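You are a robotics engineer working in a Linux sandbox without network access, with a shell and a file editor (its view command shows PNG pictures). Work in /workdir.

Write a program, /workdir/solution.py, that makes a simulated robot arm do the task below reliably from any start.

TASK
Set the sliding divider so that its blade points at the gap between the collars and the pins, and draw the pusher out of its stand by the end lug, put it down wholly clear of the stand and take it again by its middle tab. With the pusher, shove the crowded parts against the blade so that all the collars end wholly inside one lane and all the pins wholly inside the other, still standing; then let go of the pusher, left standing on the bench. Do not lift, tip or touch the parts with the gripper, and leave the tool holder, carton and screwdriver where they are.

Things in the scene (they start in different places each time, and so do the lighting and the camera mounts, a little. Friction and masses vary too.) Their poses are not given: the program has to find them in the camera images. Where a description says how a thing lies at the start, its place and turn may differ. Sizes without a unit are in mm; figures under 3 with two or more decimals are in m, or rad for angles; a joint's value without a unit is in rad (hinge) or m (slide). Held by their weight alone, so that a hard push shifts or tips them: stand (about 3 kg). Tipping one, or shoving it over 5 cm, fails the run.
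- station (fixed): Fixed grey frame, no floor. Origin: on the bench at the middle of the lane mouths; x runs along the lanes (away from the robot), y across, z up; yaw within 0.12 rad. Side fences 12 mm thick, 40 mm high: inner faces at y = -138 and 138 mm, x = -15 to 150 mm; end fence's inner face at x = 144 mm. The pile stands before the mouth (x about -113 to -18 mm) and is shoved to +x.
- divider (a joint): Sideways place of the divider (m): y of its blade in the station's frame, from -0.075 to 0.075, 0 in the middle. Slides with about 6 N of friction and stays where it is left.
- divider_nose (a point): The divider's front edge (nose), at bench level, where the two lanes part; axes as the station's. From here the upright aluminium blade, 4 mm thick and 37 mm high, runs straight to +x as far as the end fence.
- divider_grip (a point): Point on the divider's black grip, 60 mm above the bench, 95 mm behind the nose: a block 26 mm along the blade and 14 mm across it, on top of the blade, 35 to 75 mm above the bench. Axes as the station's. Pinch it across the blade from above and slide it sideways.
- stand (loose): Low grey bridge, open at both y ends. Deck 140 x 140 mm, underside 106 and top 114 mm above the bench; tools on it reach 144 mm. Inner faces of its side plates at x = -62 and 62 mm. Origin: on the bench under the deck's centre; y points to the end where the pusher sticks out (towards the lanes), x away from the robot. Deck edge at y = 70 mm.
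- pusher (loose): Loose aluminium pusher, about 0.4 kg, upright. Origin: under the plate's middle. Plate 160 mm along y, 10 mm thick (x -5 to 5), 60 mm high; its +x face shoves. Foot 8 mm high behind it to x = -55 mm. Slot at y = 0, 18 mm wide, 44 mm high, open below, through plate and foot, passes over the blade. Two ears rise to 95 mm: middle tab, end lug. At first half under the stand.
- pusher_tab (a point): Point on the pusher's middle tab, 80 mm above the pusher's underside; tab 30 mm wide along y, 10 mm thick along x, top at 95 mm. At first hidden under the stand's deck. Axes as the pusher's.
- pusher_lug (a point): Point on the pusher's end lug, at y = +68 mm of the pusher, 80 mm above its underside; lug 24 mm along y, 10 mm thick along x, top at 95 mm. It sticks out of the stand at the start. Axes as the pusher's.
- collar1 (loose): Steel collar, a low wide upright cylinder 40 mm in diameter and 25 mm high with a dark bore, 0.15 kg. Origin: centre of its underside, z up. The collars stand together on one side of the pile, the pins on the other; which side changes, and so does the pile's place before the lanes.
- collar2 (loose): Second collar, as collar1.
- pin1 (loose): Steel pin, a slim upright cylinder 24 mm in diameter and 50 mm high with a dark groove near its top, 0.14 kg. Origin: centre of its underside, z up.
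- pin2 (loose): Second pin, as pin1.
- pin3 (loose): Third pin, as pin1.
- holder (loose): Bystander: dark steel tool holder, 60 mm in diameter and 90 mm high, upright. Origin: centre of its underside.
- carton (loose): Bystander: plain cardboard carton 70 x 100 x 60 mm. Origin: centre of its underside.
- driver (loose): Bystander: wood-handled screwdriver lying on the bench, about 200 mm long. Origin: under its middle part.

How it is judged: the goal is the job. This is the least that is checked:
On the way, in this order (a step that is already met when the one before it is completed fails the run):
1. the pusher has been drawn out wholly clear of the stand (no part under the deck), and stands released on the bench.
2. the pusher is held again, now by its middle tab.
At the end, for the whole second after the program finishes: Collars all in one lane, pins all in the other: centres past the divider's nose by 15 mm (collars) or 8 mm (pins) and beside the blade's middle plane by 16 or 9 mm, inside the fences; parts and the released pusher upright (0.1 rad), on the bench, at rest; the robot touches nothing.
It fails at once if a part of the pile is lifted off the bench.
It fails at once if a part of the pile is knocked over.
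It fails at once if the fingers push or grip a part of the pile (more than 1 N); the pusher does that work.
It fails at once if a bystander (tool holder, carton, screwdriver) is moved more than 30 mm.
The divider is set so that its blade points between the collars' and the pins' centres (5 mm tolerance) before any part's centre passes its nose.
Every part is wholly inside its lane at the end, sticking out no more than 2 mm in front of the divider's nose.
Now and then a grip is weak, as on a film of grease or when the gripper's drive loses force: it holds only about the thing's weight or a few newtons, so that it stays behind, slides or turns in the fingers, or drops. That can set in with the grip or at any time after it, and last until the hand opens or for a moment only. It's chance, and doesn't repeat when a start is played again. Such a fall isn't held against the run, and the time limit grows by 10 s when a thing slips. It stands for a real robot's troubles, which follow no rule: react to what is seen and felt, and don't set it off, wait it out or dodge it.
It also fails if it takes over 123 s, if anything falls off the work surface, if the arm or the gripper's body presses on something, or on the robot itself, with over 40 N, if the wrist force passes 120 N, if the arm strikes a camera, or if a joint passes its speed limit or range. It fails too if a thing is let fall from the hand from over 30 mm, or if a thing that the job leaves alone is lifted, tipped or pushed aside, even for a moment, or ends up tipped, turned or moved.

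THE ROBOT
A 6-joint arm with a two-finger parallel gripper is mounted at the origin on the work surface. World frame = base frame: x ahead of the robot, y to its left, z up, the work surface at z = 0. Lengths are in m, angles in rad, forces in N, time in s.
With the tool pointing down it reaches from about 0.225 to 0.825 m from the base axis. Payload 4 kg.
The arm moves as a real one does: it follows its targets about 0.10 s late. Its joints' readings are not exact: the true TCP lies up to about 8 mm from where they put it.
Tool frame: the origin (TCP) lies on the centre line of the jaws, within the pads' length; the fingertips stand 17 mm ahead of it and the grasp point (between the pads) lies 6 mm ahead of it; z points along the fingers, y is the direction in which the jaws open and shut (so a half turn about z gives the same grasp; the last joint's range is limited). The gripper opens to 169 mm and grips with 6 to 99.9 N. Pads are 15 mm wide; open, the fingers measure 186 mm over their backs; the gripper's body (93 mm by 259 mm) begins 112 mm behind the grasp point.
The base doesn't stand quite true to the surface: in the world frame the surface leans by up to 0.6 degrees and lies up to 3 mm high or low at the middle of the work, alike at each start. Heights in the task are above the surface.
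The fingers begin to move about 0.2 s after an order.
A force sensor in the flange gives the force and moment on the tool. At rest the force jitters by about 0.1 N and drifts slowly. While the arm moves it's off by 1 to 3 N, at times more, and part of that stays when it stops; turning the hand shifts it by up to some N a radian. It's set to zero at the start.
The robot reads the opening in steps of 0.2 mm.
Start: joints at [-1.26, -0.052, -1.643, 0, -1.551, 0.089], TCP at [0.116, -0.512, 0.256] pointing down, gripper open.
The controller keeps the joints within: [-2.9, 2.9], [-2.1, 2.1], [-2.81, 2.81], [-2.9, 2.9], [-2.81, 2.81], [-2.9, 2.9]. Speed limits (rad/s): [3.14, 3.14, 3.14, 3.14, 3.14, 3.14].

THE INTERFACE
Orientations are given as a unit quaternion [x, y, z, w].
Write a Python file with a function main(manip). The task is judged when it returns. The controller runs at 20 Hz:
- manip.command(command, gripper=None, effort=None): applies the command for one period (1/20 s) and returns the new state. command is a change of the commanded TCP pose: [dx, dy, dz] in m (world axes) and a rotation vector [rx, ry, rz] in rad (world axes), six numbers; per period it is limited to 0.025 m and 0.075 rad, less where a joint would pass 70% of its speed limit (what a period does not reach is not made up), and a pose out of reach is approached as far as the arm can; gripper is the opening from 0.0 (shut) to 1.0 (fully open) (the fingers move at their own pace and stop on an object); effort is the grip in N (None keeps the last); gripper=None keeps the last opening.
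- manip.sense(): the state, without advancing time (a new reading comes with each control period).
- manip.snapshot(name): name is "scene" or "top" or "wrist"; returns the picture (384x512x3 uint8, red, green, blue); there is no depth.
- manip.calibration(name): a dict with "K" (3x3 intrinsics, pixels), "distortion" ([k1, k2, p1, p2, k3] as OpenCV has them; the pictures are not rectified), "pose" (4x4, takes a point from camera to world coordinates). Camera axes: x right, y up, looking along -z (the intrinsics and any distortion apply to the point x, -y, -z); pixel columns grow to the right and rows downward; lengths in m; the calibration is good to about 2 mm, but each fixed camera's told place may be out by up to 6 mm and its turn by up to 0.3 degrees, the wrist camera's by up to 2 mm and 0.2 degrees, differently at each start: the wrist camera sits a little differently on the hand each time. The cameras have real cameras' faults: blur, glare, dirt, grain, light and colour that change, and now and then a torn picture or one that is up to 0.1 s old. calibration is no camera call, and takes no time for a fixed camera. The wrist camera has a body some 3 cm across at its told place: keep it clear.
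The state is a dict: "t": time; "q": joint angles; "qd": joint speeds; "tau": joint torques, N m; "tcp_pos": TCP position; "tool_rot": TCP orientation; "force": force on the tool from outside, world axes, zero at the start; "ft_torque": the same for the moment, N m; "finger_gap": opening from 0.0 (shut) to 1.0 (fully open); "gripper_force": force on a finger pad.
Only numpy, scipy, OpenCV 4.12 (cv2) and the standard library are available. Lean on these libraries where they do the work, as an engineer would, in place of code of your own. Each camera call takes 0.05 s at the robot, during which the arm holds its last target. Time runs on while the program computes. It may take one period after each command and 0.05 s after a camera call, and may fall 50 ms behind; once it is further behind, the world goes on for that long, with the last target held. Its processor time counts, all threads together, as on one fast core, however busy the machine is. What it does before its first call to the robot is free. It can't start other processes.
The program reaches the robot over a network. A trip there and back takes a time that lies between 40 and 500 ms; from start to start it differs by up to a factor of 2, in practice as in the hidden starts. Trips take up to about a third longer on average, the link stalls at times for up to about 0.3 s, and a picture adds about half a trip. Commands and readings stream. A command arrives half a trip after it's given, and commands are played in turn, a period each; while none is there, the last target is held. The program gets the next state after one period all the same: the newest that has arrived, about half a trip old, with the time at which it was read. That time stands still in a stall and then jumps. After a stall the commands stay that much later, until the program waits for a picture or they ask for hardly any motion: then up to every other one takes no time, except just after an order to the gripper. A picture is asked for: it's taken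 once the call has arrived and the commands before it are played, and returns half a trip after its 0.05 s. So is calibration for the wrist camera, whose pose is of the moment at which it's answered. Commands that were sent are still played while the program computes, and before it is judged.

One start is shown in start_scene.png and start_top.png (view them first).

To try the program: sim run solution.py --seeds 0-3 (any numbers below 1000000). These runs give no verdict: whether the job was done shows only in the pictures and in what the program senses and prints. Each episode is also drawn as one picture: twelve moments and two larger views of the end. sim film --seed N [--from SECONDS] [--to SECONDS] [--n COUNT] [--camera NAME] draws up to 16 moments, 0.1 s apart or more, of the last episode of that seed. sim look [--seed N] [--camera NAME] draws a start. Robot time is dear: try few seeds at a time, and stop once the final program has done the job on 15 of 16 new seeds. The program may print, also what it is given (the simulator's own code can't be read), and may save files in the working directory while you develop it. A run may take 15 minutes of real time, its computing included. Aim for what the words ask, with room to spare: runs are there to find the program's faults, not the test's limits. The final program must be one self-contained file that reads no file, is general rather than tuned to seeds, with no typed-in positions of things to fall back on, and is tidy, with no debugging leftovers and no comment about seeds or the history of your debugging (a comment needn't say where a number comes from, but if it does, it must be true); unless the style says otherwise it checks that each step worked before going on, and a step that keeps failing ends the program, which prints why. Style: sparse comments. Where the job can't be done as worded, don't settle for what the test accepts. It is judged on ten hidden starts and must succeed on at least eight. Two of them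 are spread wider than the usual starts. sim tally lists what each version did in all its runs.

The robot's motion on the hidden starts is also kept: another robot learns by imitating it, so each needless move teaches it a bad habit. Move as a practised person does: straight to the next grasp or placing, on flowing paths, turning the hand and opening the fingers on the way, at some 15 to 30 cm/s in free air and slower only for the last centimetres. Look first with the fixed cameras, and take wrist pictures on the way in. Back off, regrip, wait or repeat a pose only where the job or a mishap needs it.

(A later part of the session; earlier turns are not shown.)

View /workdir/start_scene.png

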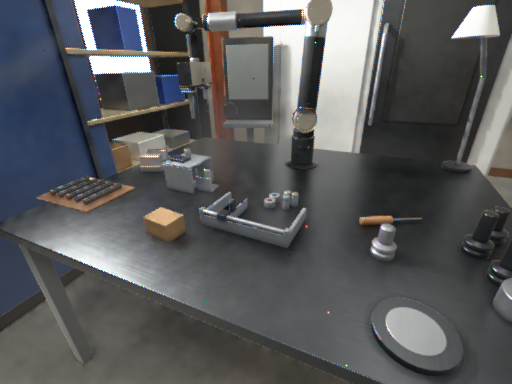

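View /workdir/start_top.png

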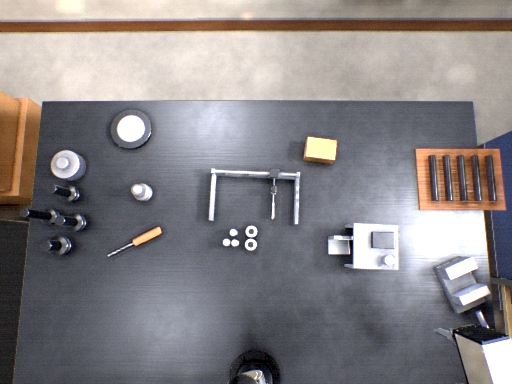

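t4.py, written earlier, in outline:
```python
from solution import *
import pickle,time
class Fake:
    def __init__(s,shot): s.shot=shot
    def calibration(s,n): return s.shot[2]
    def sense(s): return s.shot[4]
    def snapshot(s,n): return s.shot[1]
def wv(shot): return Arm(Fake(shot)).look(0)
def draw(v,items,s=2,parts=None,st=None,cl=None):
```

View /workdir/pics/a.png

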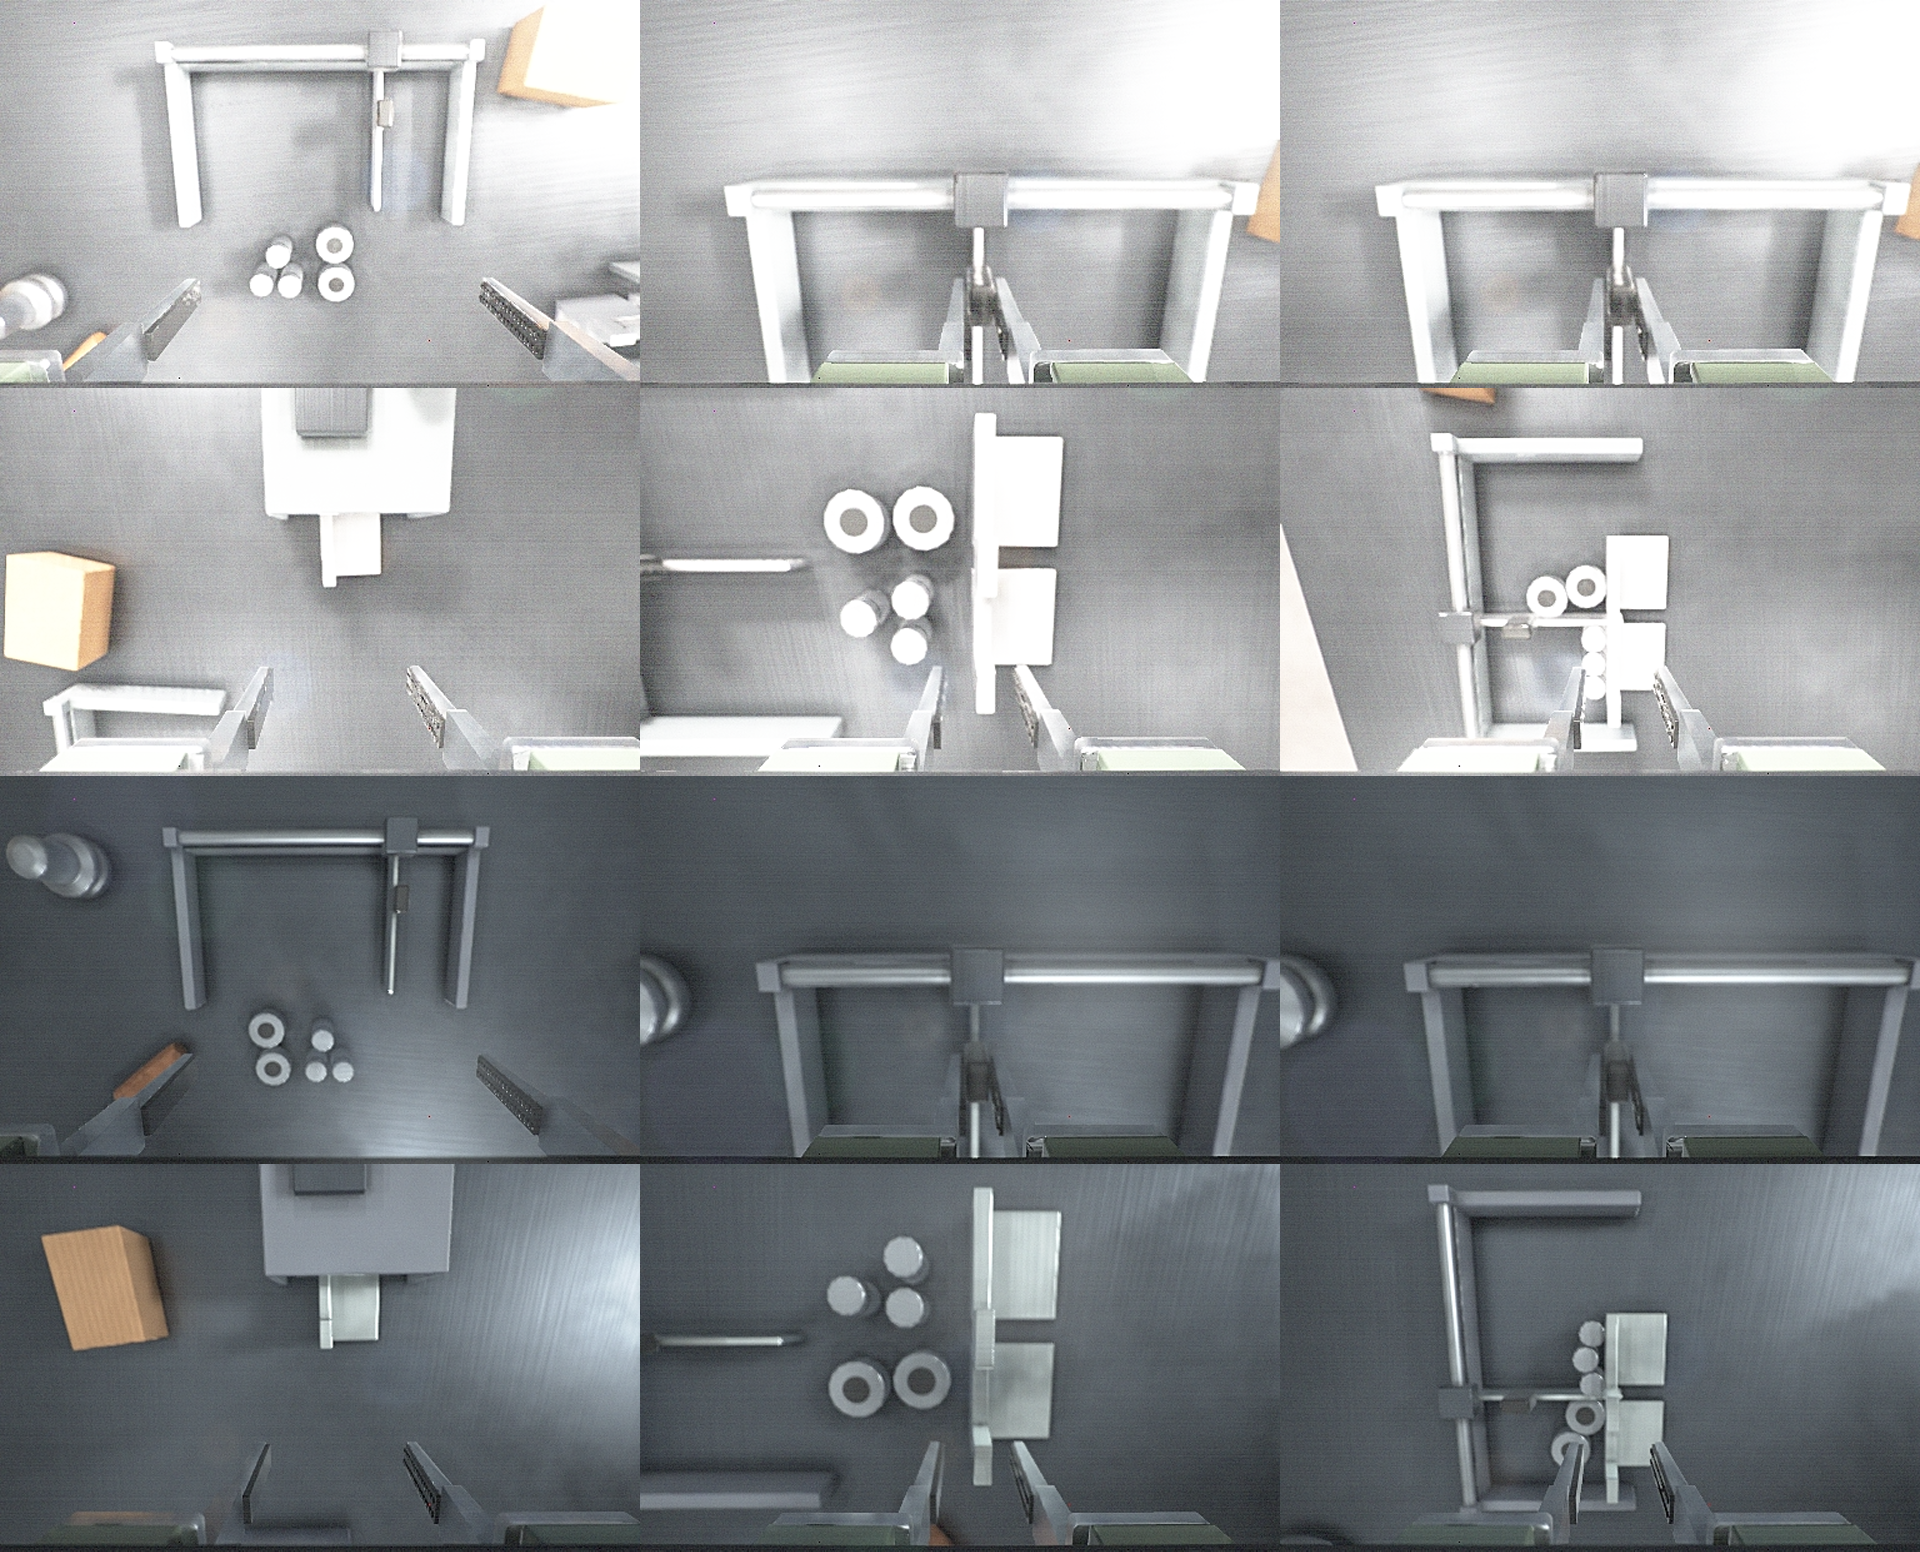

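```bash
cd /workdir; cat > t6.py <<'E'
from t4 import *
import glob,sys
def views(d):
    a=Arm(Fake((0,0,d['cal']['wrist'],0,d['cal']['wrist_state']))); out=[]
    for n,im,s in d['shots']:
        if n=='wrist': a.manip=Fake((0,im,0,0,s)); out.append(a.look(0))
        else: out.append(View(im,d['cal'][n],d['cal'][n]['pose']))
    return out
if __name__=='__main__':
  for f in sorted(glob.glob('runs/*.pkl')):
    V=views(pickle.load(open(f,'rb')))
    st=survey(V[:2], STATION_OUTLINE, np.array([0.53, 0.05, 0, 0]), (0.22, 0.32), 0.2)[0]
    a,_=locate(V[2], STATION, st, (0.03, 0.03), 0.06, ["x", "y", "z", "yaw"])
    print(find_parts(V[2],a,(-.16,.01))[0].ravel()*1e3);print(find_parts(V[-2],a,(-.11,.01))[0].ravel()*1e3)
    for v in V[-3:]:
        b,s=locate(v,STATION,a,(.008,.008),0,['x','y'],step=MM);print(to_local(a,b[:3])*1e3,s)
E
python3 t6.py; sim film --seed 1 --from 20.8 --to 23.2 --n 12 --camera wrist
```

```text
[-87. -16. -41. -15. -78.  64. -80.  34. -47.  46.]
[-88. -11. -42. -10. -79.  69. -81.  39. -48.  51.]
[-2.1307  0.7767  0.    ] 0.46075814962387085
[0.6406 6.5078 0.    ] 0.6157349348068237
[-0.3566  3.0168  0.    ] 0.6408920288085938
[-44.  66. -89.  60. -48.   3. -83.  10. -83. -19.]
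[-43.  69. -88.  63. -82.  14. -47.   7. -82. -15.]
[ 0.705 -1.088  0.   ] 0.39747828245162964
[-0.4923  4.2439  0.    ] 0.43708258867263794
[1.0987 1.755  0.    ] 0.49347415566444397
picture: /workdir/pics/part_0_1.png
```

View /workdir/pics/part_0_1.png

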